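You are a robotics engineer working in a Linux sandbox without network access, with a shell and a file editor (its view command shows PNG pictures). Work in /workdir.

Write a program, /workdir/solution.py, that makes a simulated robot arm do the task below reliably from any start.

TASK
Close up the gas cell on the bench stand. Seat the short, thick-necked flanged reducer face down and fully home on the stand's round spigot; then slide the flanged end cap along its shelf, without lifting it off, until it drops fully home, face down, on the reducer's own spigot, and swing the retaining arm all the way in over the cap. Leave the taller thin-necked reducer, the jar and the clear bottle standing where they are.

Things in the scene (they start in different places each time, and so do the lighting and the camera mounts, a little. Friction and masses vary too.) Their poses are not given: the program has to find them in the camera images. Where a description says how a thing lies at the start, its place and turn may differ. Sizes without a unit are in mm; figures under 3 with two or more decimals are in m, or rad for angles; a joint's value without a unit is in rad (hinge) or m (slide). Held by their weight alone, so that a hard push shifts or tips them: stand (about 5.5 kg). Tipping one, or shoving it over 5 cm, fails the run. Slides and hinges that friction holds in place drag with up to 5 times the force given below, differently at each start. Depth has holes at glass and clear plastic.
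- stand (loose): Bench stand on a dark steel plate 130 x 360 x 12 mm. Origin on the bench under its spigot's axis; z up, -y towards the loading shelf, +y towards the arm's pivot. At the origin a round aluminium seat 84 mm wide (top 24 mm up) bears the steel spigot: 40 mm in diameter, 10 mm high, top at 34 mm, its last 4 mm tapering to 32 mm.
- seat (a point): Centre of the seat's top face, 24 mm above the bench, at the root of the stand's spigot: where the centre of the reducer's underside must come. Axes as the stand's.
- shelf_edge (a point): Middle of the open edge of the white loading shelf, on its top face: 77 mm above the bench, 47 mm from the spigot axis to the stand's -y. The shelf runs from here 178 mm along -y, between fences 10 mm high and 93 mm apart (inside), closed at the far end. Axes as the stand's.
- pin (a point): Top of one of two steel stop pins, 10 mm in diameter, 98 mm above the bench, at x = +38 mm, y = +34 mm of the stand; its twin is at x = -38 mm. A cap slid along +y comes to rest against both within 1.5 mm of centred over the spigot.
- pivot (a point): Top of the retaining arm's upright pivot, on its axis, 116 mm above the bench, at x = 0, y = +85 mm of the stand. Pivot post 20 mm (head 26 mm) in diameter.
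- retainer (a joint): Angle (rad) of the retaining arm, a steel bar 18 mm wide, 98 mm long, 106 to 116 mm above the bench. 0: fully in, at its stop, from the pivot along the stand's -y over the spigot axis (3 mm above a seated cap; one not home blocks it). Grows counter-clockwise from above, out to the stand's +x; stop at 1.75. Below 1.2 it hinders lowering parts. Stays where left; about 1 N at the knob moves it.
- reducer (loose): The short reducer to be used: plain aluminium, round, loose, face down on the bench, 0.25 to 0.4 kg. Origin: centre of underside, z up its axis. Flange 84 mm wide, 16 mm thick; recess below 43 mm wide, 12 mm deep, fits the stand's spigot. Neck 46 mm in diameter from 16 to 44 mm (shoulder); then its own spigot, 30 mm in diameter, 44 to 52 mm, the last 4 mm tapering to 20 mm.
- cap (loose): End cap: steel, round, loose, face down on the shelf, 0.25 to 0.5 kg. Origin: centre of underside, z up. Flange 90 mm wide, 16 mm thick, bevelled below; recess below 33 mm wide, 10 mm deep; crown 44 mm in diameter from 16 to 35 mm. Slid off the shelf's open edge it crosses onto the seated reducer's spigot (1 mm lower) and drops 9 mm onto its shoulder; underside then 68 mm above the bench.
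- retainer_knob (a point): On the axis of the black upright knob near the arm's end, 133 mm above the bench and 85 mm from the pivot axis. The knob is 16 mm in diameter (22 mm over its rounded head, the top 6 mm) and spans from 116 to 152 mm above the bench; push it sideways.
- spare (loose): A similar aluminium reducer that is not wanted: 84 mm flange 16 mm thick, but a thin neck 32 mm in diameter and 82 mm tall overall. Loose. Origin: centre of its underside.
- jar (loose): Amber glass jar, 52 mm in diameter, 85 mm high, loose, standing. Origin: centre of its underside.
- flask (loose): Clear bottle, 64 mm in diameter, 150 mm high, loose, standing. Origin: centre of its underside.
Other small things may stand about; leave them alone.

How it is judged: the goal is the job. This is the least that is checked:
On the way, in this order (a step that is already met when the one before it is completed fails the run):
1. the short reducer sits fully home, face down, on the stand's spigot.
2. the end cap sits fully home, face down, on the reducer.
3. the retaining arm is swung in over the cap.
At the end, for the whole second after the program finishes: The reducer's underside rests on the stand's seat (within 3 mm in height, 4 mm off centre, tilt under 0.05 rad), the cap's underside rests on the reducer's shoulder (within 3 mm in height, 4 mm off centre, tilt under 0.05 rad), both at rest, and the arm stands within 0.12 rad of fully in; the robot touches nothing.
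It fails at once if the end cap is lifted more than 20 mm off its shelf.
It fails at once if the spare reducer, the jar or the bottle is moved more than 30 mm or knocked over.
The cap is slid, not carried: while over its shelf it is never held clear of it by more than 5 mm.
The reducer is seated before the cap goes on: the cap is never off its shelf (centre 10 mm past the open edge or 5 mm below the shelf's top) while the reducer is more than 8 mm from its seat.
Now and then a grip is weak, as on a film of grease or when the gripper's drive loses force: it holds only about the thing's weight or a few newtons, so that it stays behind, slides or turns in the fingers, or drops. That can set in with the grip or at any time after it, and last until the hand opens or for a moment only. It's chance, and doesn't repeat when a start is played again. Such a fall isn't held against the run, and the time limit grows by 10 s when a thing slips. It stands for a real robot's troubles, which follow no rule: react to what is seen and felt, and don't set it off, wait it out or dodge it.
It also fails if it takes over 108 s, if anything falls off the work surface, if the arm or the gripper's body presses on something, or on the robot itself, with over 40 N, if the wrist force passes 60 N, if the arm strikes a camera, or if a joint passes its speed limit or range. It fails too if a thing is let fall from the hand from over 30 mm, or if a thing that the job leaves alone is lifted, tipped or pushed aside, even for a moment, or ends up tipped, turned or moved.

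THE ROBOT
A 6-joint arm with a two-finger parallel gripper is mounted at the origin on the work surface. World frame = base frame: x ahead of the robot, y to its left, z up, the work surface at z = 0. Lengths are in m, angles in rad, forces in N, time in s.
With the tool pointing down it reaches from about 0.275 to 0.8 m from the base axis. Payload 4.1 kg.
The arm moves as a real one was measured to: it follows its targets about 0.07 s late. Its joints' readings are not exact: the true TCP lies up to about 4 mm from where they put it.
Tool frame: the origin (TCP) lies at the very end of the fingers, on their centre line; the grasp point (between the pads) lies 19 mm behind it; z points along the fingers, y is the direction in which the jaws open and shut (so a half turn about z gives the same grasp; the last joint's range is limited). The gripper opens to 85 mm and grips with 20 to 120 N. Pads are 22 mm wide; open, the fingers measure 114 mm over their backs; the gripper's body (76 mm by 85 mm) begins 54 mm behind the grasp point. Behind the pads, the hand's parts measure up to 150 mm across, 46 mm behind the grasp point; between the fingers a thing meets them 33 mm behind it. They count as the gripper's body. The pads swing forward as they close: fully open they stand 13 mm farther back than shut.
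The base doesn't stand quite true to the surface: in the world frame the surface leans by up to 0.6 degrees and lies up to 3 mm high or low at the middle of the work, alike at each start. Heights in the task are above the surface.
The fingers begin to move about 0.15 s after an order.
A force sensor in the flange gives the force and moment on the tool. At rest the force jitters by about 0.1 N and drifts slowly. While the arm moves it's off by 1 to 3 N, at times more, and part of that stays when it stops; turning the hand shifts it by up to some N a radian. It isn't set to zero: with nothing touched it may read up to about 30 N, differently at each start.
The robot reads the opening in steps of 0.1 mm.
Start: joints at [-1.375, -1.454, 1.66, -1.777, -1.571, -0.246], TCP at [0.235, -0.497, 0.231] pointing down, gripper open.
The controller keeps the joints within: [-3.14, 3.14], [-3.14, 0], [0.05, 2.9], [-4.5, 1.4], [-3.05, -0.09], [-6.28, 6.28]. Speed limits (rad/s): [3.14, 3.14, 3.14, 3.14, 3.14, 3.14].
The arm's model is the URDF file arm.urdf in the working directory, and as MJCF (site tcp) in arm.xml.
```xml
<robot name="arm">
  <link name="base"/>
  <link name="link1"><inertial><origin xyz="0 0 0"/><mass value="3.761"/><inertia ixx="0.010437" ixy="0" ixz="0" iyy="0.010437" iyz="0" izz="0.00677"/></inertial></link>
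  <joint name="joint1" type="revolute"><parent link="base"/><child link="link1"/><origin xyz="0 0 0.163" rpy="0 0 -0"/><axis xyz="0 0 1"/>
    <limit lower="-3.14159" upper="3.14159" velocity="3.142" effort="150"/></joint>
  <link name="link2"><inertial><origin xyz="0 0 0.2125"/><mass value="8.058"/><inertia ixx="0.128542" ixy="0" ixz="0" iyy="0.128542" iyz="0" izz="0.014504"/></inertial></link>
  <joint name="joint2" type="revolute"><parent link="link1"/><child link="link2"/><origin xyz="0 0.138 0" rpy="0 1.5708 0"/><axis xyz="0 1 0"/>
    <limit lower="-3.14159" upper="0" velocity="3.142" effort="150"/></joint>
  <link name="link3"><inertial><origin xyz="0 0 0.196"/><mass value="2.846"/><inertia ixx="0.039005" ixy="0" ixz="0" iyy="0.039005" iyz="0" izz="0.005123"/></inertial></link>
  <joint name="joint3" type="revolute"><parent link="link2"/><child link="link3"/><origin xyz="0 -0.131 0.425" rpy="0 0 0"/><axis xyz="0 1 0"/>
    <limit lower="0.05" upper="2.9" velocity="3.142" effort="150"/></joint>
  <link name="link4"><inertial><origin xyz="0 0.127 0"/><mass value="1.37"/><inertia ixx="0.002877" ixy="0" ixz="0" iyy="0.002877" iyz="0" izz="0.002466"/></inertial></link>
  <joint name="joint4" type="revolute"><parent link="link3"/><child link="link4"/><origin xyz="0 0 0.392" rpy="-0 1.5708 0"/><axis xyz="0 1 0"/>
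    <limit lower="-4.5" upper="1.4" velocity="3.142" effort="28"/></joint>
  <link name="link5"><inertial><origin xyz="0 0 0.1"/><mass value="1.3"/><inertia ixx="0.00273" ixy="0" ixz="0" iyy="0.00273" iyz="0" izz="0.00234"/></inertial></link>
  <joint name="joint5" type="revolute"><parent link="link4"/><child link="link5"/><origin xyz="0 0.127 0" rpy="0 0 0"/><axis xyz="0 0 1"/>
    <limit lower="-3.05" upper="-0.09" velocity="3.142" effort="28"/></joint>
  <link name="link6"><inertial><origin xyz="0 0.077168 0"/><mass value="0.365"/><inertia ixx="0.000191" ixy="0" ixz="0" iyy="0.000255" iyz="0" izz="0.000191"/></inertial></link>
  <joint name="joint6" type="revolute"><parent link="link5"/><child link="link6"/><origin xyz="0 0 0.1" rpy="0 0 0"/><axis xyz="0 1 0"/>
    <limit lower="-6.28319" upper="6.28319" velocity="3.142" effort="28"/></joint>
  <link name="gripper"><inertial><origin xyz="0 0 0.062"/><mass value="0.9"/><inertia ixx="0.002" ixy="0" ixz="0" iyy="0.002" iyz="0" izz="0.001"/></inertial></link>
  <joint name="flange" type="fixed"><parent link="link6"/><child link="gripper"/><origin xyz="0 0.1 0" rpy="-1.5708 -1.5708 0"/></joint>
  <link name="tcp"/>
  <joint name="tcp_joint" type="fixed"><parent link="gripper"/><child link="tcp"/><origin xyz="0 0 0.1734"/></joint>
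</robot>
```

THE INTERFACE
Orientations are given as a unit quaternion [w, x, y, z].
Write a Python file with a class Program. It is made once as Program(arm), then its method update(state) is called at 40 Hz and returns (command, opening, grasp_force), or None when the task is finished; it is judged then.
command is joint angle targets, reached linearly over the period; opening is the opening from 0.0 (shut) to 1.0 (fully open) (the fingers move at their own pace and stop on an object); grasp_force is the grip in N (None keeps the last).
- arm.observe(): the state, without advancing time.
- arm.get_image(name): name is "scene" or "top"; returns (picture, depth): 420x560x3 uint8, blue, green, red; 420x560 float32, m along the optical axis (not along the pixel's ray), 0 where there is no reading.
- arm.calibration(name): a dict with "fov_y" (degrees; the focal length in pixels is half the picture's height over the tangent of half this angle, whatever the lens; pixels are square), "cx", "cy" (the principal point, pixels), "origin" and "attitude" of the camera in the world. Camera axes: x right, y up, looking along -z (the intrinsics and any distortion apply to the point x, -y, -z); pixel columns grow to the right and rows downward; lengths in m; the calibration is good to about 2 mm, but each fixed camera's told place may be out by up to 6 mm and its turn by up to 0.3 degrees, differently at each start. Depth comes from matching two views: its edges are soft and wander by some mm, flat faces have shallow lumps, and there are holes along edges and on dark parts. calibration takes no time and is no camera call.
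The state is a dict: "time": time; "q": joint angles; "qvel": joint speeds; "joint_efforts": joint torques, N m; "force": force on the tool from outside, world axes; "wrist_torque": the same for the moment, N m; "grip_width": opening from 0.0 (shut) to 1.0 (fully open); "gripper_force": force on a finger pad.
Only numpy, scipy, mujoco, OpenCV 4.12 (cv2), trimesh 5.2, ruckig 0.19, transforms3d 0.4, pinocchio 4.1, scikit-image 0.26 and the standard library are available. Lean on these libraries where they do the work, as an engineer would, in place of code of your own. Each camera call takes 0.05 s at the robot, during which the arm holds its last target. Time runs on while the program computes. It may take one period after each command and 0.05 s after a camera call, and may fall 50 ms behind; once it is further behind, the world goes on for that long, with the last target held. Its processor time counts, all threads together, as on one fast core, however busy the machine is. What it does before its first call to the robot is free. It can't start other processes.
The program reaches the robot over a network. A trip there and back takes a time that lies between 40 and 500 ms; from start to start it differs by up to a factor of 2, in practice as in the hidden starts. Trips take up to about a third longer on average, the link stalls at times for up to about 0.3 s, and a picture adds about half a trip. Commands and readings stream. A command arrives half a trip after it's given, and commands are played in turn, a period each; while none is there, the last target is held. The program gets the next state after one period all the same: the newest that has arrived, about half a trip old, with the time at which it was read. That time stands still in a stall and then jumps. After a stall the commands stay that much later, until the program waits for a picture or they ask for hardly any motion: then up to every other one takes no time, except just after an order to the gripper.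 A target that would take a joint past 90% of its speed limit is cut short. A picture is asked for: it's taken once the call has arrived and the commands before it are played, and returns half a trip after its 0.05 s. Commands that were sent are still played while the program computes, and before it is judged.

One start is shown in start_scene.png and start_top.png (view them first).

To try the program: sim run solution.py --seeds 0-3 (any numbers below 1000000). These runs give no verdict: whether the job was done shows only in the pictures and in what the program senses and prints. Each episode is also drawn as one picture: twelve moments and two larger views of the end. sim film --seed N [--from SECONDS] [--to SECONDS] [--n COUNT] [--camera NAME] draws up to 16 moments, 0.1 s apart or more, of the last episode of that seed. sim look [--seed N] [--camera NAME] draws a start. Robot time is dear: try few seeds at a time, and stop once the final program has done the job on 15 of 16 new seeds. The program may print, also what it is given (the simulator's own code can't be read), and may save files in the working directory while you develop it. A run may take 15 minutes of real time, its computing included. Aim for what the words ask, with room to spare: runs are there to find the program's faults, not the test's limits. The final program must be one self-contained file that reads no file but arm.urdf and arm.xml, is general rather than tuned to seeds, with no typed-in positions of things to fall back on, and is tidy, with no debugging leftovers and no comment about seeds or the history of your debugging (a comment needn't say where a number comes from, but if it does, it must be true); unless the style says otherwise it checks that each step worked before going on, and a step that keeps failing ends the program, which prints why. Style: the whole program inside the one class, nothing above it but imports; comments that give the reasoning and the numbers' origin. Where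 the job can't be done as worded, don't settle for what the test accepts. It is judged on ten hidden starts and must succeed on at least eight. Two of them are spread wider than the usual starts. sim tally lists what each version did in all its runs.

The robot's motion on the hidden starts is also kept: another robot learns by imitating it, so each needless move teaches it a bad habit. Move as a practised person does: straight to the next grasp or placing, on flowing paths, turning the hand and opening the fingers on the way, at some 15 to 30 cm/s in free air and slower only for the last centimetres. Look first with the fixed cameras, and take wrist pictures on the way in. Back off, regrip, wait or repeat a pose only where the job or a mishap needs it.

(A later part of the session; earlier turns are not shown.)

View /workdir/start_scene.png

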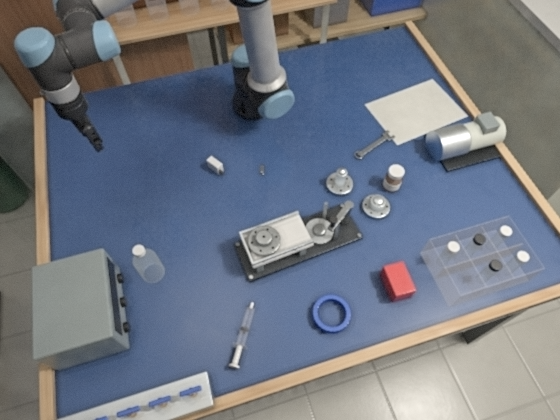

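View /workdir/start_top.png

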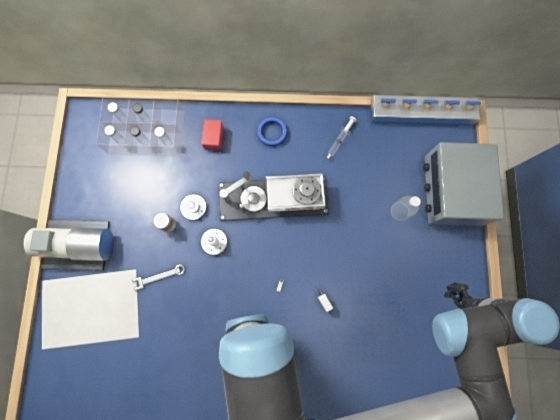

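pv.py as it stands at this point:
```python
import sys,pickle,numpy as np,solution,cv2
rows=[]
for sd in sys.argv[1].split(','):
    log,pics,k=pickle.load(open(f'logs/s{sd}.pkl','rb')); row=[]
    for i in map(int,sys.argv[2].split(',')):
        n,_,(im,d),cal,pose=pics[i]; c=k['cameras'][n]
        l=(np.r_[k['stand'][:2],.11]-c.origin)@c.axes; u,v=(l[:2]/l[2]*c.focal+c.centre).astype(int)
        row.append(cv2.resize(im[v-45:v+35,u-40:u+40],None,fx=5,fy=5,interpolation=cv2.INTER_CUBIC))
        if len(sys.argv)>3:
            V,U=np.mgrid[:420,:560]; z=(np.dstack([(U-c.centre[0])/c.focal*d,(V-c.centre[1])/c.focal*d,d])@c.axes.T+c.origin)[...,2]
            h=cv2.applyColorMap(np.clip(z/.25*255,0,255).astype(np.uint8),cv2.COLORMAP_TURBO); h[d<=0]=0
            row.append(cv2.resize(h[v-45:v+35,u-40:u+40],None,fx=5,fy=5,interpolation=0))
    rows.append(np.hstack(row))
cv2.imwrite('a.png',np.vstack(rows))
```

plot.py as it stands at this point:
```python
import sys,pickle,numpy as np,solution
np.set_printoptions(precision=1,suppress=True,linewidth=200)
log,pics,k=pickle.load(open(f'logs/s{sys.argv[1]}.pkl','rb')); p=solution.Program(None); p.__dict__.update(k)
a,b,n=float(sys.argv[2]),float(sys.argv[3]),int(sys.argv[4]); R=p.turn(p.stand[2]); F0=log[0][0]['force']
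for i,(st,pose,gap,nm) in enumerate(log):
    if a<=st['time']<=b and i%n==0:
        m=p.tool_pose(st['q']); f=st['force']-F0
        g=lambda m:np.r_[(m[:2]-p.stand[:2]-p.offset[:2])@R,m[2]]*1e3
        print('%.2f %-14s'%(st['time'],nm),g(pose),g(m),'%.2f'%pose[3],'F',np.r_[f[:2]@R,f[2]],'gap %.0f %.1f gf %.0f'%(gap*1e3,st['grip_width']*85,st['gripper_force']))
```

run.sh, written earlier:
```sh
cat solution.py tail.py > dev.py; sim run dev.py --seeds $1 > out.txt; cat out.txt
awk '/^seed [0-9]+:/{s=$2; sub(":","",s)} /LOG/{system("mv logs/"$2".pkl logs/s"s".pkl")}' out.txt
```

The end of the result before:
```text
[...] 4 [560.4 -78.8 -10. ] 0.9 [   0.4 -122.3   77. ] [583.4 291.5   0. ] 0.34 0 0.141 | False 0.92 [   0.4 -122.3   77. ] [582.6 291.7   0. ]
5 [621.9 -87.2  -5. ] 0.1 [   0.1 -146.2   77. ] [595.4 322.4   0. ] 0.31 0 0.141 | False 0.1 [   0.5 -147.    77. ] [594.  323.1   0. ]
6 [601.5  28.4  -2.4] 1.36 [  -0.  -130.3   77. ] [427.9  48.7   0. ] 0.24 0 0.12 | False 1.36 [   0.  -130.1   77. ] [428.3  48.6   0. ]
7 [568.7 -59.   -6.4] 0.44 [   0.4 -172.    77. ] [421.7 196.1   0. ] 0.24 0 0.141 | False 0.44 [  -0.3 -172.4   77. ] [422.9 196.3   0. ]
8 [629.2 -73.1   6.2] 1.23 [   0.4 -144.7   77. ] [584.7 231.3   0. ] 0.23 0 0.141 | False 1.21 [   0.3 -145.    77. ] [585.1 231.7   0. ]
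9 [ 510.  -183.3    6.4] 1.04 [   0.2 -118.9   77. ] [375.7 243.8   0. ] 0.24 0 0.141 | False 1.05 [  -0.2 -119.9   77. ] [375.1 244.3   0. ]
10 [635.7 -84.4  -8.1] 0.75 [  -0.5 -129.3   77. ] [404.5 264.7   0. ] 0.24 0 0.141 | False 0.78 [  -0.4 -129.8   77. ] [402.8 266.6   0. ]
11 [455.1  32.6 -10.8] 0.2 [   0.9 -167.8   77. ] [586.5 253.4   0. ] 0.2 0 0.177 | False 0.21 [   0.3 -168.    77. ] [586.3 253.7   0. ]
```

```bash
cd /workdir; bash run.sh 0-2; cat > ph.py <<'E'
import sys,pickle,numpy as np,solution,itertools
np.set_printoptions(precision=1,suppress=True,linewidth=200)
for sd in sys.argv[1:]:
    log,pics,k=pickle.load(open(f'logs/s{sd}.pkl','rb')); p=solution.Program(None); p.__dict__.update(k); R=p.turn(p.stand[2])
    print('seed',sd,'offset',p.offset@R*1e3)
    prev=log[0][0]['force']
    for nm,g in itertools.groupby(log,key=lambda l:l[3]):
        g=list(g); F=np.array([l[0]['force'] for l in g])-prev; F[:,:2]=F[:,:2]@R; prev=g[-1][0]['force']
        print('  %5.2f %-32s'%(g[0][0]['time'],nm),F.min(0),F.max(0))
E
python3 ph.py 0 1 2
```

```text
seed 0: ran (21.67 s, 0.1 s of it while the program computed)
  peaks (forces smoothed over 0.04 s; joint_speed as a share of its limit): {'wrist_N': 7.65, 'joint_speed': 0.36}
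  printed:
    held [0.1359 0.1134] [3.0644 2.2493] 0.4756 [3.7739 1.6606] 0.6087
    seated [0.0421 0.1137] [-0.9883  0.4395] 0.6763
    capped [0.0869 0.0687] [-1.3098 -1.2388] 0.4626
    Done: reducer and cap are home and the arm is in.
    LOG 28247
seed 1: ran (21.76 s, 0.13 s of it while the program computed)
  peaks (forces smoothed over 0.04 s; joint_speed as a share of its limit): {'wrist_N': 15.42, 'joint_speed': 0.36}
  printed:
    held [0.131  0.0442] [-3.9669  3.9577] 0.4166 [-3.2701  1.5988] 0.4516
    seated [0.0432 0.0097] [-0.1053 -0.5907] 0.6023
    capped [0.087  0.0415] [ 0.2289 -1.5645] 0.5753
    Done: reducer and cap are home and the arm is in.
    LOG 57844
seed 2: ran (21.31 s, 0.13 s of it while the program computed)
  peaks (forces smoothed over 0.04 s; joint_speed as a share of its limit): {'wrist_N': 11.07, 'joint_speed': 0.43}
  printed:
    held [0.1352 0.1494] [ 3.8773 -0.785 ] 0.2975 [ 1.561  -0.2516] 0.5643
    seated [0.0407 0.1089] [-0.4193  2.566 ] 0.4513
    capped [0.0839 0.076 ] [-1.9738 -0.3225] 0.6495
    Done: reducer and cap are home and the arm is in.
    LOG 21945
seed 0 drawn, picture: /workdir/pics/film_18_0.png
seed 1 drawn, picture: /workdir/pics/film_18_1.png
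seed 2 drawn, picture: /workdir/pics/film_18_2.png
3 run
seed 0 offset [-3.4 -2. ]
   0.00 fit_reducer/go                   [-1.5 -5.5 -4. ] [6.3 2.3 2.1]
   5.64 fit_reducer/grip/wait            [-13.   -0.9  -0.5] [ 0.9  0.1 15.2]
   6.06 fit_reducer/go                   [  3.2  -1.4 -20.3] [ 8.8  3.4 -8.2]
  10.49 fit_reducer/let_go/wait          [-0.5 -0.9 -0.2] [ 0.  -0.2  2.8]
  10.87 slide_cap/go                     [-2.  -2.3 -3.5] [1.6 1.8 2.5]
  12.32 slide_cap/grip/wait              [ 0.4 -0.5  0.2] [1.1 0.5 1.4]
  12.71 slide_cap/go                     [-3.  -5.4 -5.9] [2.1 2.1 3.2]
  14.96 slide_cap/let_go/wait            [-1.2 -0.5 -0.1] [-0.4  0.3  5.1]
  15.36 close_retainer/go                [-2.9 -6.4 -2.9] [5.6 4.1 2.7]
  18.92 close_retainer/stand_back/go     [-3.1 -3.7 -3.9] [5.5 1.3 2.1]
  19.97                                  [0.3 0.5 0.2] [0.3 0.5 0.2]
seed 1 offset [ 3.6 -2.8]
   0.00 fit_reducer/go                   [-6.7 -2.7 -2.8] [1.7 2.9 3.5]
   6.64 fit_reducer/grip/wait            [ 0.4 -3.6  1.2] [12.2  0.1 15.8]
   7.02 fit_reducer/go                   [-13.9  -0.1 -20.3] [-2.7  7.4 -1.3]
  11.24 fit_reducer/let_go/wait          [-0.3 -0.6 -0.6] [ 0.2 -0.   2.1]
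  11.59 slide_cap/go                     [-1.7 -1.7 -2.1] [1.8 3.  3.4]
  12.89 slide_cap/grip/wait              [-20.2  -0.7   0.1] [ 0.4  1.8 20. ]
  13.26 slide_cap/go                     [ 13.5  -8.6 -23.5] [ 21.5  -0.7 -11.1]
  15.19 slide_cap/let_go/wait            [ 0.2  0.1 -0.9] [0.6 0.9 2.3]
  15.54 close_retainer/go                [-3.6 -5.  -1.1] [3.8 4.  4.8]
  19.06 close_retainer/stand_back/go     [-3.7  0.4 -1.9] [0.4 6.7 1.5]
  20.12                                  [-0.2  0.3  1.2] [-0.2  0.3  1.2]
seed 2 offset [-2.7  0.5]
   0.00 fit_reducer/go                   [-4.8 -6.2 -4. ] [1.3 0.9 3.3]
   5.87 fit_reducer/grip/wait            [-2.  -2.8 -0.4] [-0.1  0.5 15.2]
   6.23 fit_reducer/go                   [  0.   -0.3 -22.1] [ 4.8  4.9 -9.1]
  10.38 fit_reducer/let_go/wait          [-0.2 -0.2 -0.1] [ 0.2 -0.   2.7]
  10.68 slide_cap/go                     [-1.7 -1.6 -1.2] [1.4 2.5 3.1]
  12.15 slide_cap/grip/wait              [-0.  -0.5  1.1] [8.8 0.7 4.8]
  12.46 slide_cap/go                     [-9.9 -5.8 -8. ] [-7.6  0.5  1.5]
  14.76 slide_cap/let_go/wait            [-0.7 -0.3 -0.5] [-0.1  0.1  4.6]
  15.08 close_retainer/go                [-1.6 -5.7 -3.3] [7.7 3.8 2.7]
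  18.55 close_retainer/stand_back/go     [-8.8 -0.4 -4.1] [2.2 4.4 2.7]
  19.60                                  [ 0.1 -0.2  0.8] [ 0.1 -0.2  0.8]
```

View /workdir/pics/film_18_1.png

```bash
cd /workdir; python3 pv.py 0,1,2 3,4,5,6; python3 plot.py 1 9 15.6 4 | cut -c1-130; for s in 0 1 2; do python3 plot.py $s 17.9 19.3 2| cut -c1-130; echo; done
```

View /workdir/a.png

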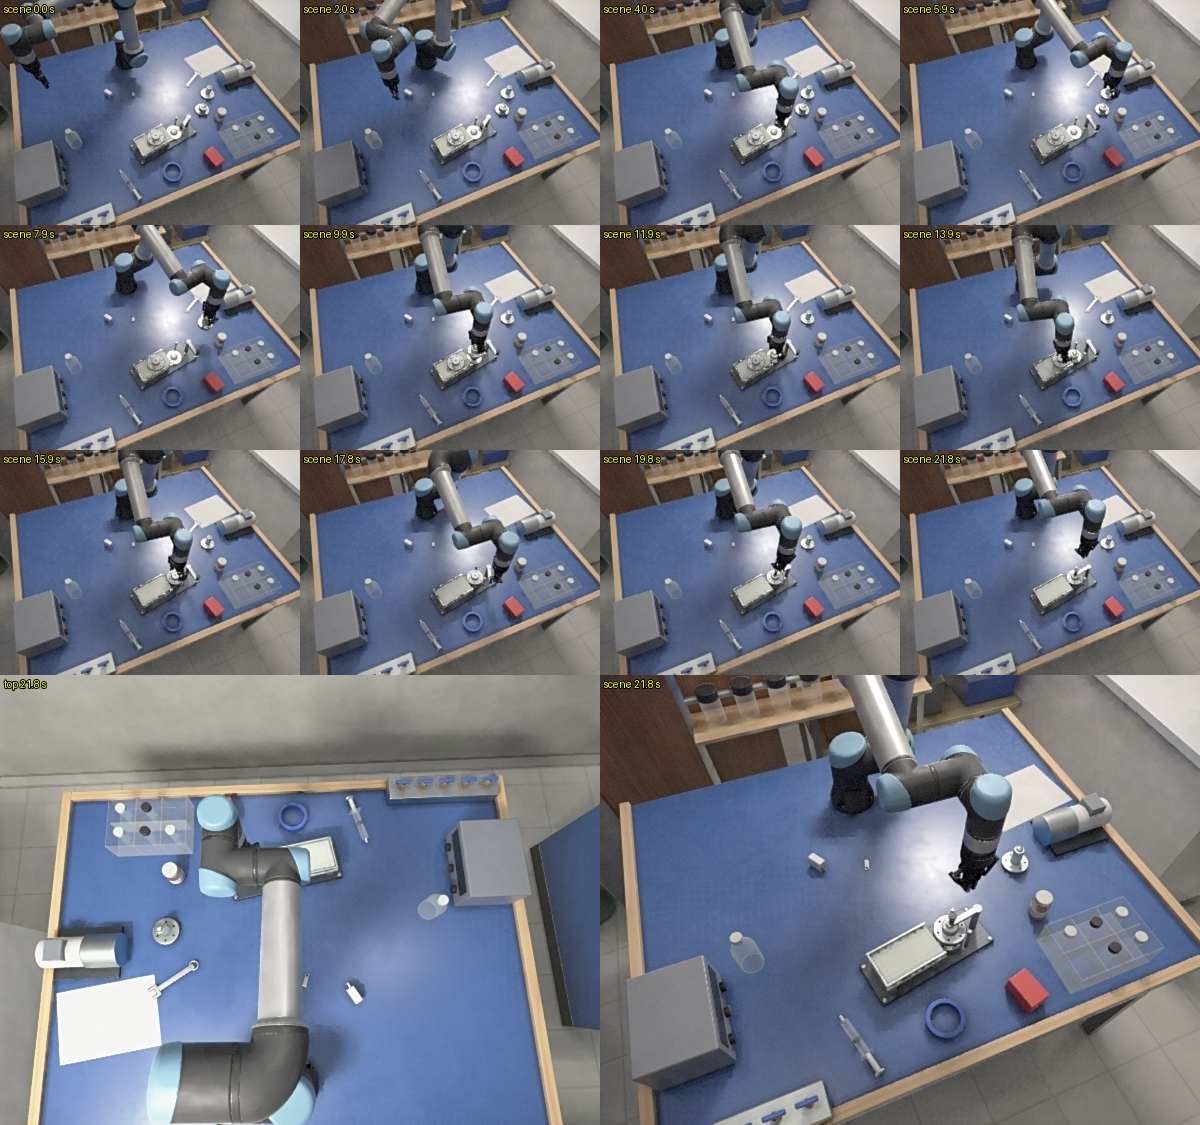

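```text
9.24 fit_reducer/go [ -3.3   2.5 137.5] [ -3.8   2.8 138.2] -1.39 F [-0.6 -0.1 -2.7] gap 0 44.5 gf 31
9.34 fit_reducer/go [ -2.    1.5 133.4] [ -3.8   2.8 138.2] -1.39 F [-0.7 -0.2 -2.7] gap 0 44.5 gf 31
9.44 fit_reducer/go [ -0.5   0.4 126.5] [ -3.5   2.7 137.7] -1.39 F [-0.9 -0.2 -2. ] gap 0 44.5 gf 31
9.54 fit_reducer/go [ -0.   0. 118.] [ -2.4   1.9 134.5] -1.39 F [-0.8  1.  -1.7] gap 0 44.5 gf 31
9.64 fit_reducer/go [  0.    0.  109.1] [ -1.    0.7 128.6] -1.39 F [-0.9 -0.4 -2.1] gap 0 44.5 gf 31
9.74 fit_reducer/go [  0.    0.  100.1] [ -0.2   0.1 120.7] -1.39 F [-0.4 -0.3 -1.3] gap 0 44.5 gf 31
9.84 fit_reducer/go [ 0.   0.  91.1] [ -0.1   0.  111.8] -1.39 F [-0.6 -0.4 -2. ] gap 0 44.5 gf 31
9.93 fit_reducer/go [ 0.   0.  82.1] [ -0.1   0.1 103.6] -1.39 F [-0.6 -0.  -2.9] gap 0 44.5 gf 31
10.04 fit_reducer/go [ 0.   0.  73.1] [-0.2  0.  93.8] -1.39 F [ 0.4 -0.6 -1.7] gap 0 44.5 gf 31
10.14 fit_reducer/go [ 0.  0. 65.] [-0.2  0.1 84.8] -1.39 F [ 0.4 -1.  -1.5] gap 0 44.5 gf 31
10.24 fit_reducer/go [ 0.   0.  60.3] [-0.2  0.1 75.8] -1.39 F [-0.8 -0.1 -1.9] gap 0 44.5 gf 31
10.33 fit_reducer/go [ 0.  0. 58.] [-0.2  0.1 67.9] -1.39 F [-0.2 -0.5 -3. ] gap 0 44.5 gf 31
10.44 fit_reducer/go [ 0.  0. 56.] [-0.3  0.1 61.2] -1.39 F [-0.4  0.1 -1.8] gap 0 44.5 gf 31
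10.54 fit_reducer/go [ 0.  0. 54.] [-0.3  0.1 58.3] -1.39 F [-0.7  0.4 -3.1] gap 0 44.5 gf 31
10.64 fit_reducer/go [ 0.   0.  52.2] [-0.2  0.1 56.4] -1.39 F [-0.5 -0.3 -2.9] gap 0 44.5 gf 31
10.74 fit_reducer/go [ 0.   0.  50.9] [-0.2  0.1 54.4] -1.39 F [-0.1 -0.3 -2.6] gap 0 44.5 gf 31
10.83 fit_reducer/go [ 0.   0.  50.1] [-0.2  0.1 52.6] -1.39 F [-0.3  0.5 -2.4] gap 0 44.5 gf 31
10.94 fit_reducer/go [ 0.   0.  49.3] [-0.2  0.1 51. ] -1.39 F [-0.1  0.3 -2.5] gap 0 44.5 gf 31
11.04 fit_reducer/go [ 0.   0.  48.7] [-0.2  0.  50.1] -1.39 F [-0.3  0.1 -2.7] gap 0 44.5 gf 31
11.14 fit_reducer/go [ 0.   0.  48.5] [-0.2  0.1 49.3] -1.39 F [-0.1  0.2 -3.2] gap 0 44.5 gf 31
11.24 fit_reducer/let_go/wait [ 0.   0.  48.5] [-0.2  0.1 48.6] -1.39 F [-0.6 -0.1 -3. ] gap 68 44.5 gf 31
11.34 fit_reducer/let_go/wait [ 0.   0.  48.5] [-0.2  0.1 48.2] -1.39 F [-0.6 -0.3 -3. ] gap 68 44.5 gf 31
11.43 fit_reducer/let_go/wait [ 0.   0.  48.5] [-0.2  0.1 48.2] -1.39 F [-0.6 -0.3 -2.8] gap 68 44.5 gf 31
11.54 fit_reducer/let_go/wait [ 0.   0.  48.5] [-0.2  0.1 48.1] -1.39 F [-0.4 -0.3 -2.8] gap 68 44.5 gf 31
11.64 slide_cap/go   [ 0.   0.  49.2] [-0.   0.  48.4] -1.39 F [-0.3 -0.6 -0. ] gap 68 57.7 gf 0
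11.74 slide_cap/go   [ 0.  -0.  57.3] [ 0.  -0.  48.5] -1.39 F [-0.3 -0.6 -0.1] gap 68 67.9 gf 0
11.83 slide_cap/go   [ 0.  -0.4 75.9] [-0.1  0.  48.6] -1.39 F [-0.6 -0.8 -0.2] gap 68 68.0 gf 0
11.93 slide_cap/go   [ 0.  -4.3 96.9] [-0.3  0.1 52.6] -1.39 F [-0.3 -0.7 -0.9] gap 68 68.0 gf 0
12.04 slide_cap/go   [  0.  -16.  113.8] [-0.3 -0.1 68.6] -1.39 F [ 0.2  0.2 -1.1] gap 68 68.0 gf 0
12.14 slide_cap/go   [  0.1 -35.6 122.7] [ 0.  -2.5 89.8] -1.39 F [-0.1  1.8 -0.7] gap 68 68.0 gf 0
12.24 slide_cap/go   [  0.1 -60.7 124.9] [  0.2 -11.3 108.8] -1.39 F [-0.6  1.8  1.3] gap 68 68.0 gf 0
12.34 slide_cap/go   [  0.2 -86.2 124.1] [  0.4 -28.3 120.8] -1.39 F [0.4 0.3 0.5] gap 68 68.0 gf 0
12.44 slide_cap/go   [   0.2 -107.3  119.3] [  0.4 -51.9 124.9] -1.39 F [-0.6 -0.2  1. ] gap 68 68.0 gf 0
12.54 slide_cap/go   [   0.2 -119.2  110. ] [  0.3 -77.8 124.7] -1.39 F [-1.5  0.   1.1] gap 68 68.0 gf 0
12.64 slide_cap/go   [   0.3 -121.6  101.3] [   0.4 -100.8  121.5] -1.39 F [-0.5 -0.3  1.7] gap 68 68.0 gf 0
12.73 slide_cap/go   [   0.3 -121.7   96.5] [   0.3 -115.5  114.3] -1.39 F [-1.1 -1.7  2.1] gap 68 68.0 gf 0
12.83 slide_cap/go   [   0.3 -121.7   95.5] [   0.2 -121.4  104.7] -1.39 F [ 0.5 -1.1  0.1] gap 0 68.0 gf 0
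13.22 slide_cap/grip/wait [   0.3 -121.7   95.5] [   0.2 -121.7   95.5] -1.39 F [-0.7 -0.8  0.9] gap 0 47.5 gf 0
13.31 slide_cap/go   [   0.2 -121.3   95.5] [  -0.  -121.8   95.8] -1.39 F [-6.4  0.8  8.2] gap 0 42.4 gf 29
13.41 slide_cap/go   [   0.2 -117.3   95.6] [  -0.  -121.8   95.9] -1.39 F [-6.4  0.7  7.9] gap 0 42.4 gf 29
13.52 slide_cap/go   [   0.1 -107.9   95.6] [  -0.  -121.6   95.9] -1.39 F [-5.4 -1.5  6.8] gap 0 42.3 gf 30
13.62 slide_cap/go   [  0.1 -96.9  95.6] [   0.2 -119.4   96. ] -1.39 F [-1.2 -6.2  2.9] gap 0 42.3 gf 30
13.72 slide_cap/go   [  0.1 -85.9  95.6] [   0.2 -111.3   95.9] -1.39 F [-1.1 -4.8  1.6] gap 0 42.3 gf 30
13.82 slide_cap/go   [  0.1 -74.9  95.6] [   0.2 -100.4   95.9] -1.39 F [ 0.7 -5.7  1.2] gap 0 42.3 gf 30
13.92 slide_cap/go   [  0.  -63.9  95.6] [  0.2 -89.3  96. ] -1.39 F [-0.9 -4.2  1.8] gap 0 42.3 gf 30
14.02 slide_cap/go   [  0.  -52.9  95.6] [  0.2 -79.1  95.9] -1.39 F [-0.2 -5.3  1.6] gap 0 42.3 gf 30
14.11 slide_cap/go   [ -0.  -41.9  95.6] [  0.1 -69.1  95.9] -1.39 F [-0.1 -5.2  2.6] gap 0 42.3 gf 30
14.22 slide_cap/go   [ -0.  -30.9  95.6] [  0.2 -57.2  96. ] -1.39 F [-0.3 -4.7  2.8] gap 0 42.3 gf 30
14.32 slide_cap/go   [ -0.1 -20.5  95.6] [  0.  -46.1  95.8] -1.39 F [-1.  -2.6  0.5] gap 0 42.3 gf 30
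14.42 slide_cap/go   [ -0.1 -13.3  95.6] [ -0.1 -34.9  95.6] -1.39 F [-1.  -1.9 -1.7] gap 0 42.3 gf 31
14.52 slide_cap/go   [-0.1 -9.6 95.6] [ -0.2 -24.   95.5] -1.39 F [-1.2  0.1 -2.2] gap 0 42.3 gf 31
14.62 slide_cap/go   [-0.1 -6.6 95.5] [ -0.2 -15.4  95.4] -1.39 F [-0.5  0.3 -2.9] gap 0 42.3 gf 31
14.72 slide_cap/go   [-0.1 -3.9 95.5] [ -0.2 -10.6  95.3] -1.39 F [-0.4 -0.9 -2.3] gap 0 42.3 gf 31
14.82 slide_cap/go   [-0.1 -2.1 95.5] [-0.2 -7.6 95.3] -1.39 F [-0.7 -1.  -2.9] gap 0 42.3 gf 31
14.92 slide_cap/go   [-0.1 -0.9 95.4] [-0.3 -4.8 95.2] -1.39 F [-1.2  0.5 -3.2] gap 0 42.3 gf 31
15.02 slide_cap/go   [-0.1  0.  95.4] [-0.3 -2.5 95.1] -1.39 F [-0.9 -1.3 -3.6] gap 0 42.3 gf 31
15.12 slide_cap/go   [-0.1  0.3 95.3] [-0.3 -1.2 95.1] -1.39 F [-1.5 -1.1 -3.5] gap 0 42.3 gf 31
15.22 slide_cap/let_go/wait [-0.1  0.3 95.3] [-0.3 -0.2 95. ] -1.39 F [-1.  -0.6 -4.2] gap 68 42.3 gf 31
15.31 slide_cap/let_go/wait [-0.1  0.3 95.3] [-0.3  0.3 95. ] -1.39 F [-0.9 -0.3 -4.5] gap 68 42.3 gf 31
15.42 slide_cap/let_go/wait [-0.1  0.3 95.3] [-0.3  0.4 94.9] -1.39 F [-0.7 -0.7 -4.2] gap 68 42.3 gf 31
15.51 slide_cap/let_go/wait [-0.1  0.3 95.3] [-0.3  0.4 94.9] -1.39 F [-0.9 -0.4 -1.3] gap 68 43.6 gf 0
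17.93 close_retainer/go [ 51.1  14.3 127. ] [ 75.5  41.4 126.9] -2.93 F [ 6.6 -2.4 -0.1] gap 10 9.9 gf 1
17.98 close_retainer/go [ 46.6  11.3 127. ] [ 72.6  36.8 126.9] -2.99 F [ 5.3 -3.3  0.1] gap 10 9.9 gf 1
18.02 close_retainer/go [ 41.9   8.5 127. ] [ 69.4  32.3 126.9] -3.05 F [ 6.2 -4.6 -1.5] gap 10 9.9 gf 1
18.07 close_retainer/go [ 37.2   6.  127. ] [ 65.9  28.1 126.9] -3.11 F [ 6.5 -3.1 -0.8] gap 10 9.9 gf 1
18.12 close_retainer/go [ 32.9   4.1 127. ] [ 62.2  24.1 126.9] -3.17 F [ 6.5 -4.8 -1.7] gap 10 9.9 gf 1
18.18 close_retainer/go [ 29.5   2.7 127. ] [ 58.3  20.3 126.9] -3.21 F [ 6.3 -5.9 -2.3] gap 10 9.9 gf 1
18.23 close_retainer/go [ 27.1   1.8 127. ] [ 54.1  16.7 126.9] -3.24 F [ 6.4 -7.6 -1.2] gap 10 9.9 gf 1
18.27 close_retainer/go [ 25.5   1.3 127. ] [ 49.7  13.5 126.9] -3.26 F [ 7.6 -6.2 -1.1] gap 10 9.9 gf 1
18.32 close_retainer/go [ 24.3   0.9 127. ] [ 45.1  10.5 126.9] -3.27 F [ 7.4 -6.4  0.3] gap 10 9.9 gf 1
18.38 close_retainer/go [ 23.4   0.7 127. ] [ 40.4   7.9 126.9] -3.28 F [ 7.4 -5.5  0.7] gap 10 9.9 gf 1
18.43 close_retainer/go [ 22.6   0.4 127. ] [ 35.8   5.6 126.9] -3.29 F [ 4.8 -6.5 -0.1] gap 10 9.9 gf 1
18.48 close_retainer/go [ 22.1   0.3 127. ] [ 31.8   3.9 127. ] -3.30 F [ 6.3 -6.5 -2. ] gap 10 9.9 gf 1
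18.52 close_retainer/go [ 21.7   0.2 127. ] [ 28.8   2.6 126.9] -3.30 F [ 5.5 -7.4 -0.7] gap 10 9.9 gf 1
18.57 close_retainer/go [ 21.3   0.1 127. ] [ 26.6   1.9 127. ] -3.31 F [ 5.4 -7.  -0.5] gap 10 9.9 gf 1
18.62 close_retainer/go [ 20.9  -0.  127. ] [ 25.2   1.4 127. ] -3.31 F [ 4.6 -5.8 -2.6] gap 10 9.9 gf 1
18.68 close_retainer/go [ 20.5  -0.1 127. ] [ 24.1   1.1 127. ] -3.32 F [ 6.  -6.6 -1.4] gap 10 9.9 gf 1
18.73 close_retainer/go [ 20.2  -0.2 127. ] [ 23.2   0.8 127. ] -3.32 F [ 5.1 -7.3 -1.4] gap 10 9.9 gf 1
18.77 close_retainer/go [ 20.1  -0.2 127. ] [ 22.6   0.7 127. ] -3.32 F [ 5.6 -7.3 -1. ] gap 10 9.9 gf 1
18.82 close_retainer/go [ 20.   -0.2 127. ] [ 22.    0.5 127. ] -3.32 F [ 5.5 -6.6 -1. ] gap 10 9.9 gf 1
18.88 close_retainer/go [ 20.   -0.2 127. ] [ 21.6   0.4 127. ] -3.32 F [ 6.2 -7.5 -1.1] gap 10 9.9 gf 1
18.92 close_retainer/stand_back/go [ 20.   -0.2 127. ] [ 21.2   0.3 127. ] -3.32 F [ 6.9 -7.7 -0.8] gap 10 9.9 gf 1
18.98 close_retainer/stand_back/go [ 20.2  -0.2 127.2] [ 20.8   0.2 127. ] -3.32 F [ 7.3 -7.9 -1.4] gap 10 9.9 gf 1
19.02 close_retainer/stand_back/go [ 20.8  -0.2 127.8] [ 20.6   0.2 127. ] -3.32 F [ 9.6 -7.4 -1.9] gap 10 9.9 gf 2
19.07 close_retainer/stand_back/go [ 22.2  -0.2 129.3] [ 20.5   0.1 127.1] -3.32 F [11.1 -7.5 -2.5] gap 10 9.9 gf 3
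19.12 close_retainer/stand_back/go [ 24.1  -0.2 132.2] [ 20.4   0.1 127.1] -3.32 F [11.9 -7.  -2.3] gap 10 9.9 gf 3
19.18 close_retainer/stand_back/go [ 26.   -0.2 137.1] [ 20.4   0.1 127.1] -3.32 F [12.  -6.4 -2.6] gap 10 9.9 gf 3
19.23 close_retainer/stand_back/go [ 27.3  -0.2 144.4] [ 20.5   0.1 127.1] -3.32 F [11.5 -6.6 -2.9] gap 10 9.9 gf 3
19.27 close_retainer/stand_back/go [ 27.7  -0.2 153.8] [ 20.6   0.2 127.4] -3.32 F [ 8.5 -7.  -5. ] gap 10 9.9 gf 2

17.94 close_retainer/go [ 61.4  23.1 127. ] [ 76.9  43.3 127.1] -2.43 F [ 2.3 -0.1 -1.7] gap 10 9.9 gf 2
17.99 close_retainer/go [ 57.4  19.3 127. ] [ 74.2  38.5 127.1] -2.49 F [ 1.3 -1.1 -0.8] gap 10 9.9 gf 2
18.04 close_retainer/go [ 53.2  15.8 127. ] [ 71.2  33.9 127.1] -2.55 F [ 1.8 -0.8 -1.7] gap 10 9.9 gf 2
18.09 close_retainer/go [ 48.7  12.6 127. ] [ 67.9  29.5 127.1] -2.61 F [ 2.9 -3.1 -1.4] gap 10 10.1 gf 2
18.14 close_retainer/go [ 44.1   9.7 127. ] [ 64.3  25.2 127.1] -2.68 F [ 1.9 -2.9 -1.3] gap 10 10.1 gf 2
18.19 close_retainer/go [ 39.3   7.1 127. ] [ 60.5  21.2 127.1] -2.74 F [ 2.2 -3.4  0.1] gap 10 10.1 gf 2
18.23 close_retainer/go [ 34.8   4.9 127. ] [ 57.1  18.1 127.1] -2.80 F [ 1.  -3.5 -1. ] gap 10 10.1 gf 3
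18.28 close_retainer/go [ 30.9   3.3 127. ] [ 52.8  14.6 127.1] -2.85 F [ 1.2 -3.5 -1.3] gap 10 10.1 gf 3
18.33 close_retainer/go [ 28.1   2.2 127. ] [ 48.3  11.3 127.1] -2.88 F [ 1.  -3.  -1.4] gap 10 10.1 gf 2
18.39 close_retainer/go [ 26.2   1.5 127. ] [ 42.8   8.  127.1] -2.90 F [ 0.8 -4.9 -1.3] gap 10 10.1 gf 3
18.44 close_retainer/go [ 24.9   1.1 127. ] [ 38.1   5.5 127.1] -2.92 F [-2.  -4.5 -0.6] gap 10 10.1 gf 3
18.49 close_retainer/go [ 23.8   0.8 127. ] [ 33.8   3.4 127.1] -2.93 F [-3.3 -3.9 -1. ] gap 10 10.1 gf 3
18.54 close_retainer/go [ 22.9   0.5 127. ] [ 30.2   1.9 127.1] -2.94 F [-3.9 -5.  -1. ] gap 10 10.1 gf 3
18.58 close_retainer/go [ 22.3   0.3 127. ] [ 28.    1.2 127.1] -2.95 F [-3.4 -3.1 -2.1] gap 10 10.1 gf 2
18.64 close_retainer/go [ 21.8   0.2 127. ] [ 25.9   0.6 127.1] -2.96 F [-3.3 -2.5  0.1] gap 10 10.1 gf 2
18.69 close_retainer/go [ 21.4   0.1 127. ] [ 24.6   0.3 127.2] -2.96 F [-3.3 -1.9 -0.1] gap 10 10.1 gf 2
18.74 close_retainer/go [ 21.1   0.  127. ] [ 23.7   0.  127.1] -2.96 F [-3.8 -2.6 -0.7] gap 10 10.1 gf 2
18.78 close_retainer/go [ 20.7  -0.1 127. ] [ 23.   -0.2 127.2] -2.97 F [-4.5 -0.5 -0.4] gap 10 10.1 gf 1
18.83 close_retainer/go [ 20.4  -0.1 127. ] [ 22.4  -0.3 127.1] -2.97 F [-3.9 -1.4  0.2] gap 10 10.1 gf 2
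18.89 close_retainer/go [ 20.1  -0.2 127. ] [ 21.9  -0.4 127.2] -2.98 F [-4.2 -1.5  0.6] gap 10 10.1 gf 1
18.94 close_retainer/go [ 20.   -0.2 127. ] [ 21.5  -0.5 127.2] -2.98 F [-3.9 -2.1  0.2] gap 10 10.1 gf 1
18.99 close_retainer/go [ 20.   -0.2 127. ] [ 21.1  -0.6 127.2] -2.98 F [-3.8 -1.7  0.3] gap 10 10.1 gf 1
19.04 close_retainer/go [ 20.   -0.2 127. ] [ 20.7  -0.7 127.2] -2.98 F [-4.1 -2.1 -0.2] gap 10 10.1 gf 1
19.08 close_retainer/stand_back/go [ 20.   -0.2 127.1] [ 20.5  -0.7 127.1] -2.98 F [-4.  -1.6 -0. ] gap 10 10.1 gf 1
19.14 close_retainer/stand_back/go [ 20.4  -0.2 127.4] [ 20.2  -0.7 127.1] -2.98 F [-4.1 -1.6  0.1] gap 10 10.1 gf 1
19.19 close_retainer/stand_back/go [ 21.4  -0.2 128.5] [ 20.1  -0.8 127.1] -2.98 F [-4.2 -1.2  0.3] gap 10 10.1 gf 1
19.24 close_retainer/stand_back/go [ 23.1  -0.2 130.6] [ 20.1  -0.8 127.1] -2.98 F [-4.  -1.1  0.4] gap 10 10.1 gf 1
19.29 close_retainer/stand_back/go [ 25.1  -0.2 134.4] [ 20.1  -0.8 127.2] -2.98 F [-4.  -0.6 -0.1] gap 10 10.1 gf 1

17.90 close_retainer/go [ 25.6   1.3 127. ] [ 37.1   5.3 127.2] -3.25 F [ 0.8 -6.  -0.1] gap 10 10.1 gf 2
17.95 close_retainer/go [ 24.4   1.  127. ] [ 32.9   3.4 127.2] -3.26 F [ 0.5 -5.6 -0.3] gap 10 10.1 gf 2
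18.00 close_retainer/go [ 23.4   0.7 127. ] [ 29.6   2.1 127.2] -3.27 F [ 0.4 -5.3 -0.5] gap 10 10.1 gf 2
18.05 close_retainer/go [ 22.7   0.4 127. ] [ 27.3   1.3 127.2] -3.28 F [ 0.6 -5.2  0.3] gap 10 10.1 gf 2
18.10 close_retainer/go [ 22.1   0.3 127. ] [ 25.7   0.7 127.2] -3.29 F [ 0.  -4.1 -0.9] gap 10 10.1 gf 2
18.15 close_retainer/go [ 21.7   0.2 127. ] [ 24.5   0.4 127.2] -3.30 F [ 0.7 -4.6 -0.9] gap 10 10.1 gf 2
18.20 close_retainer/go [ 21.3   0.1 127. ] [ 23.6   0.1 127.2] -3.30 F [ 0.6 -4.7  0.6] gap 10 10.1 gf 2
18.24 close_retainer/go [ 20.9  -0.  127. ] [ 23.   -0.1 127.2] -3.30 F [ 0.9 -3.9  0.8] gap 10 10.1 gf 2
18.30 close_retainer/go [ 20.5  -0.1 127. ] [ 22.3  -0.2 127.2] -3.31 F [-0.1 -4.1  0.6] gap 10 10.1 gf 2
18.34 close_retainer/go [ 20.3  -0.2 127. ] [ 21.9  -0.3 127.2] -3.31 F [ 0.7 -4.4  0. ] gap 10 10.1 gf 2
18.40 close_retainer/go [ 20.1  -0.2 127. ] [ 21.5  -0.4 127.2] -3.31 F [-0.2 -4.5  0.1] gap 10 10.1 gf 2
18.45 close_retainer/go [ 20.   -0.2 127. ] [ 21.2  -0.6 127.2] -3.32 F [ 2.6 -4.4 -0.2] gap 10 10.1 gf 3
18.50 close_retainer/go [ 20.   -0.2 127. ] [ 21.   -0.7 127.3] -3.32 F [ 4.7 -3.9 -1.5] gap 10 10.1 gf 4
18.55 close_retainer/stand_back/go [ 20.   -0.2 127. ] [ 20.9  -0.7 127.3] -3.32 F [ 6.2 -4.1 -2.6] gap 10 10.1 gf 5
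18.60 close_retainer/stand_back/go [ 20.2  -0.2 127.2] [ 20.8  -0.8 127.3] -3.32 F [ 7.3 -4.1 -2.7] gap 10 10.1 gf 5
18.65 close_retainer/stand_back/go [ 20.8  -0.2 127.8] [ 20.8  -0.8 127.3] -3.32 F [ 7.7 -4.1 -2.5] gap 10 10.1 gf 5
18.70 close_retainer/stand_back/go [ 22.2  -0.2 129.3] [ 20.8  -0.8 127.4] -3.32 F [ 7.8 -4.5 -2.5] gap 10 10.1 gf 5
18.75 close_retainer/stand_back/go [ 24.1  -0.2 132.2] [ 20.8  -0.8 127.4] -3.32 F [ 7.4 -4.3 -3. ] gap 10 10.1 gf 5
18.80 close_retainer/stand_back/go [ 26.   -0.2 137.1] [ 20.9  -0.8 127.5] -3.32 F [ 5.3 -3.7 -4.4] gap 10 10.1 gf 4
18.85 close_retainer/stand_back/go [ 27.3  -0.2 144.4] [ 21.4  -0.6 128. ] -3.32 F [ 1.5 -1.8 -5. ] gap 10 10.1 gf 2
18.90 close_retainer/stand_back/go [ 27.8  -0.2 153.8] [ 22.5  -0.4 129.6] -3.32 F [-2.9 -0.1 -1.5] gap 10 9.9 gf 0
18.95 close_retainer/stand_back/go [ 27.4  -0.1 164.3] [ 24.2  -0.3 132.9] -3.32 F [-2.7  0.1 -1.8] gap 10 9.9 gf 0
18.97 close_retainer/stand_back/go [ 26.1   0.3 175. ] [ 24.8  -0.3 134.4] -3.32 F [-2.9  0.3 -2.2] gap 10 9.9 gf 0
18.97 close_retainer/stand_back/go [ 23.1   1.1 185.2] [ 24.8  -0.3 134.4] -3.32 F [-2.9  0.3 -2.2] gap 10 9.9 gf 0
18.97 close_retainer/stand_back/go [ 18.1   2.5 194.1] [ 24.8  -0.3 134.4] -3.32 F [-2.9  0.3 -2.2] gap 10 9.9 gf 0
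19.15 close_retainer/stand_back/go [ 11.1   4.5 201.2] [ 28.2  -0.2 154.2] -3.32 F [-2.5 -0.5  0.3] gap 10 9.9 gf 0
19.20 close_retainer/stand_back/go [  2.3   6.9 206.1] [ 27.9  -0.2 154.2] -3.32 F [-2.9 -0.6 -0.6] gap 10 9.9 gf 0
19.25 close_retainer/stand_back/go [ -7.5   9.6 208.7] [ 27.5  -0.2 155.1] -3.32 F [-2.7 -1.2 -4.3] gap 10 9.9 gf 0
19.30 close_retainer/stand_back/go [-17.7  12.4 209.7] [ 26.8  -0.1 162. ] -3.32 F [-1.9 -0.8 -2.1] gap 10 9.9 gf 0
```

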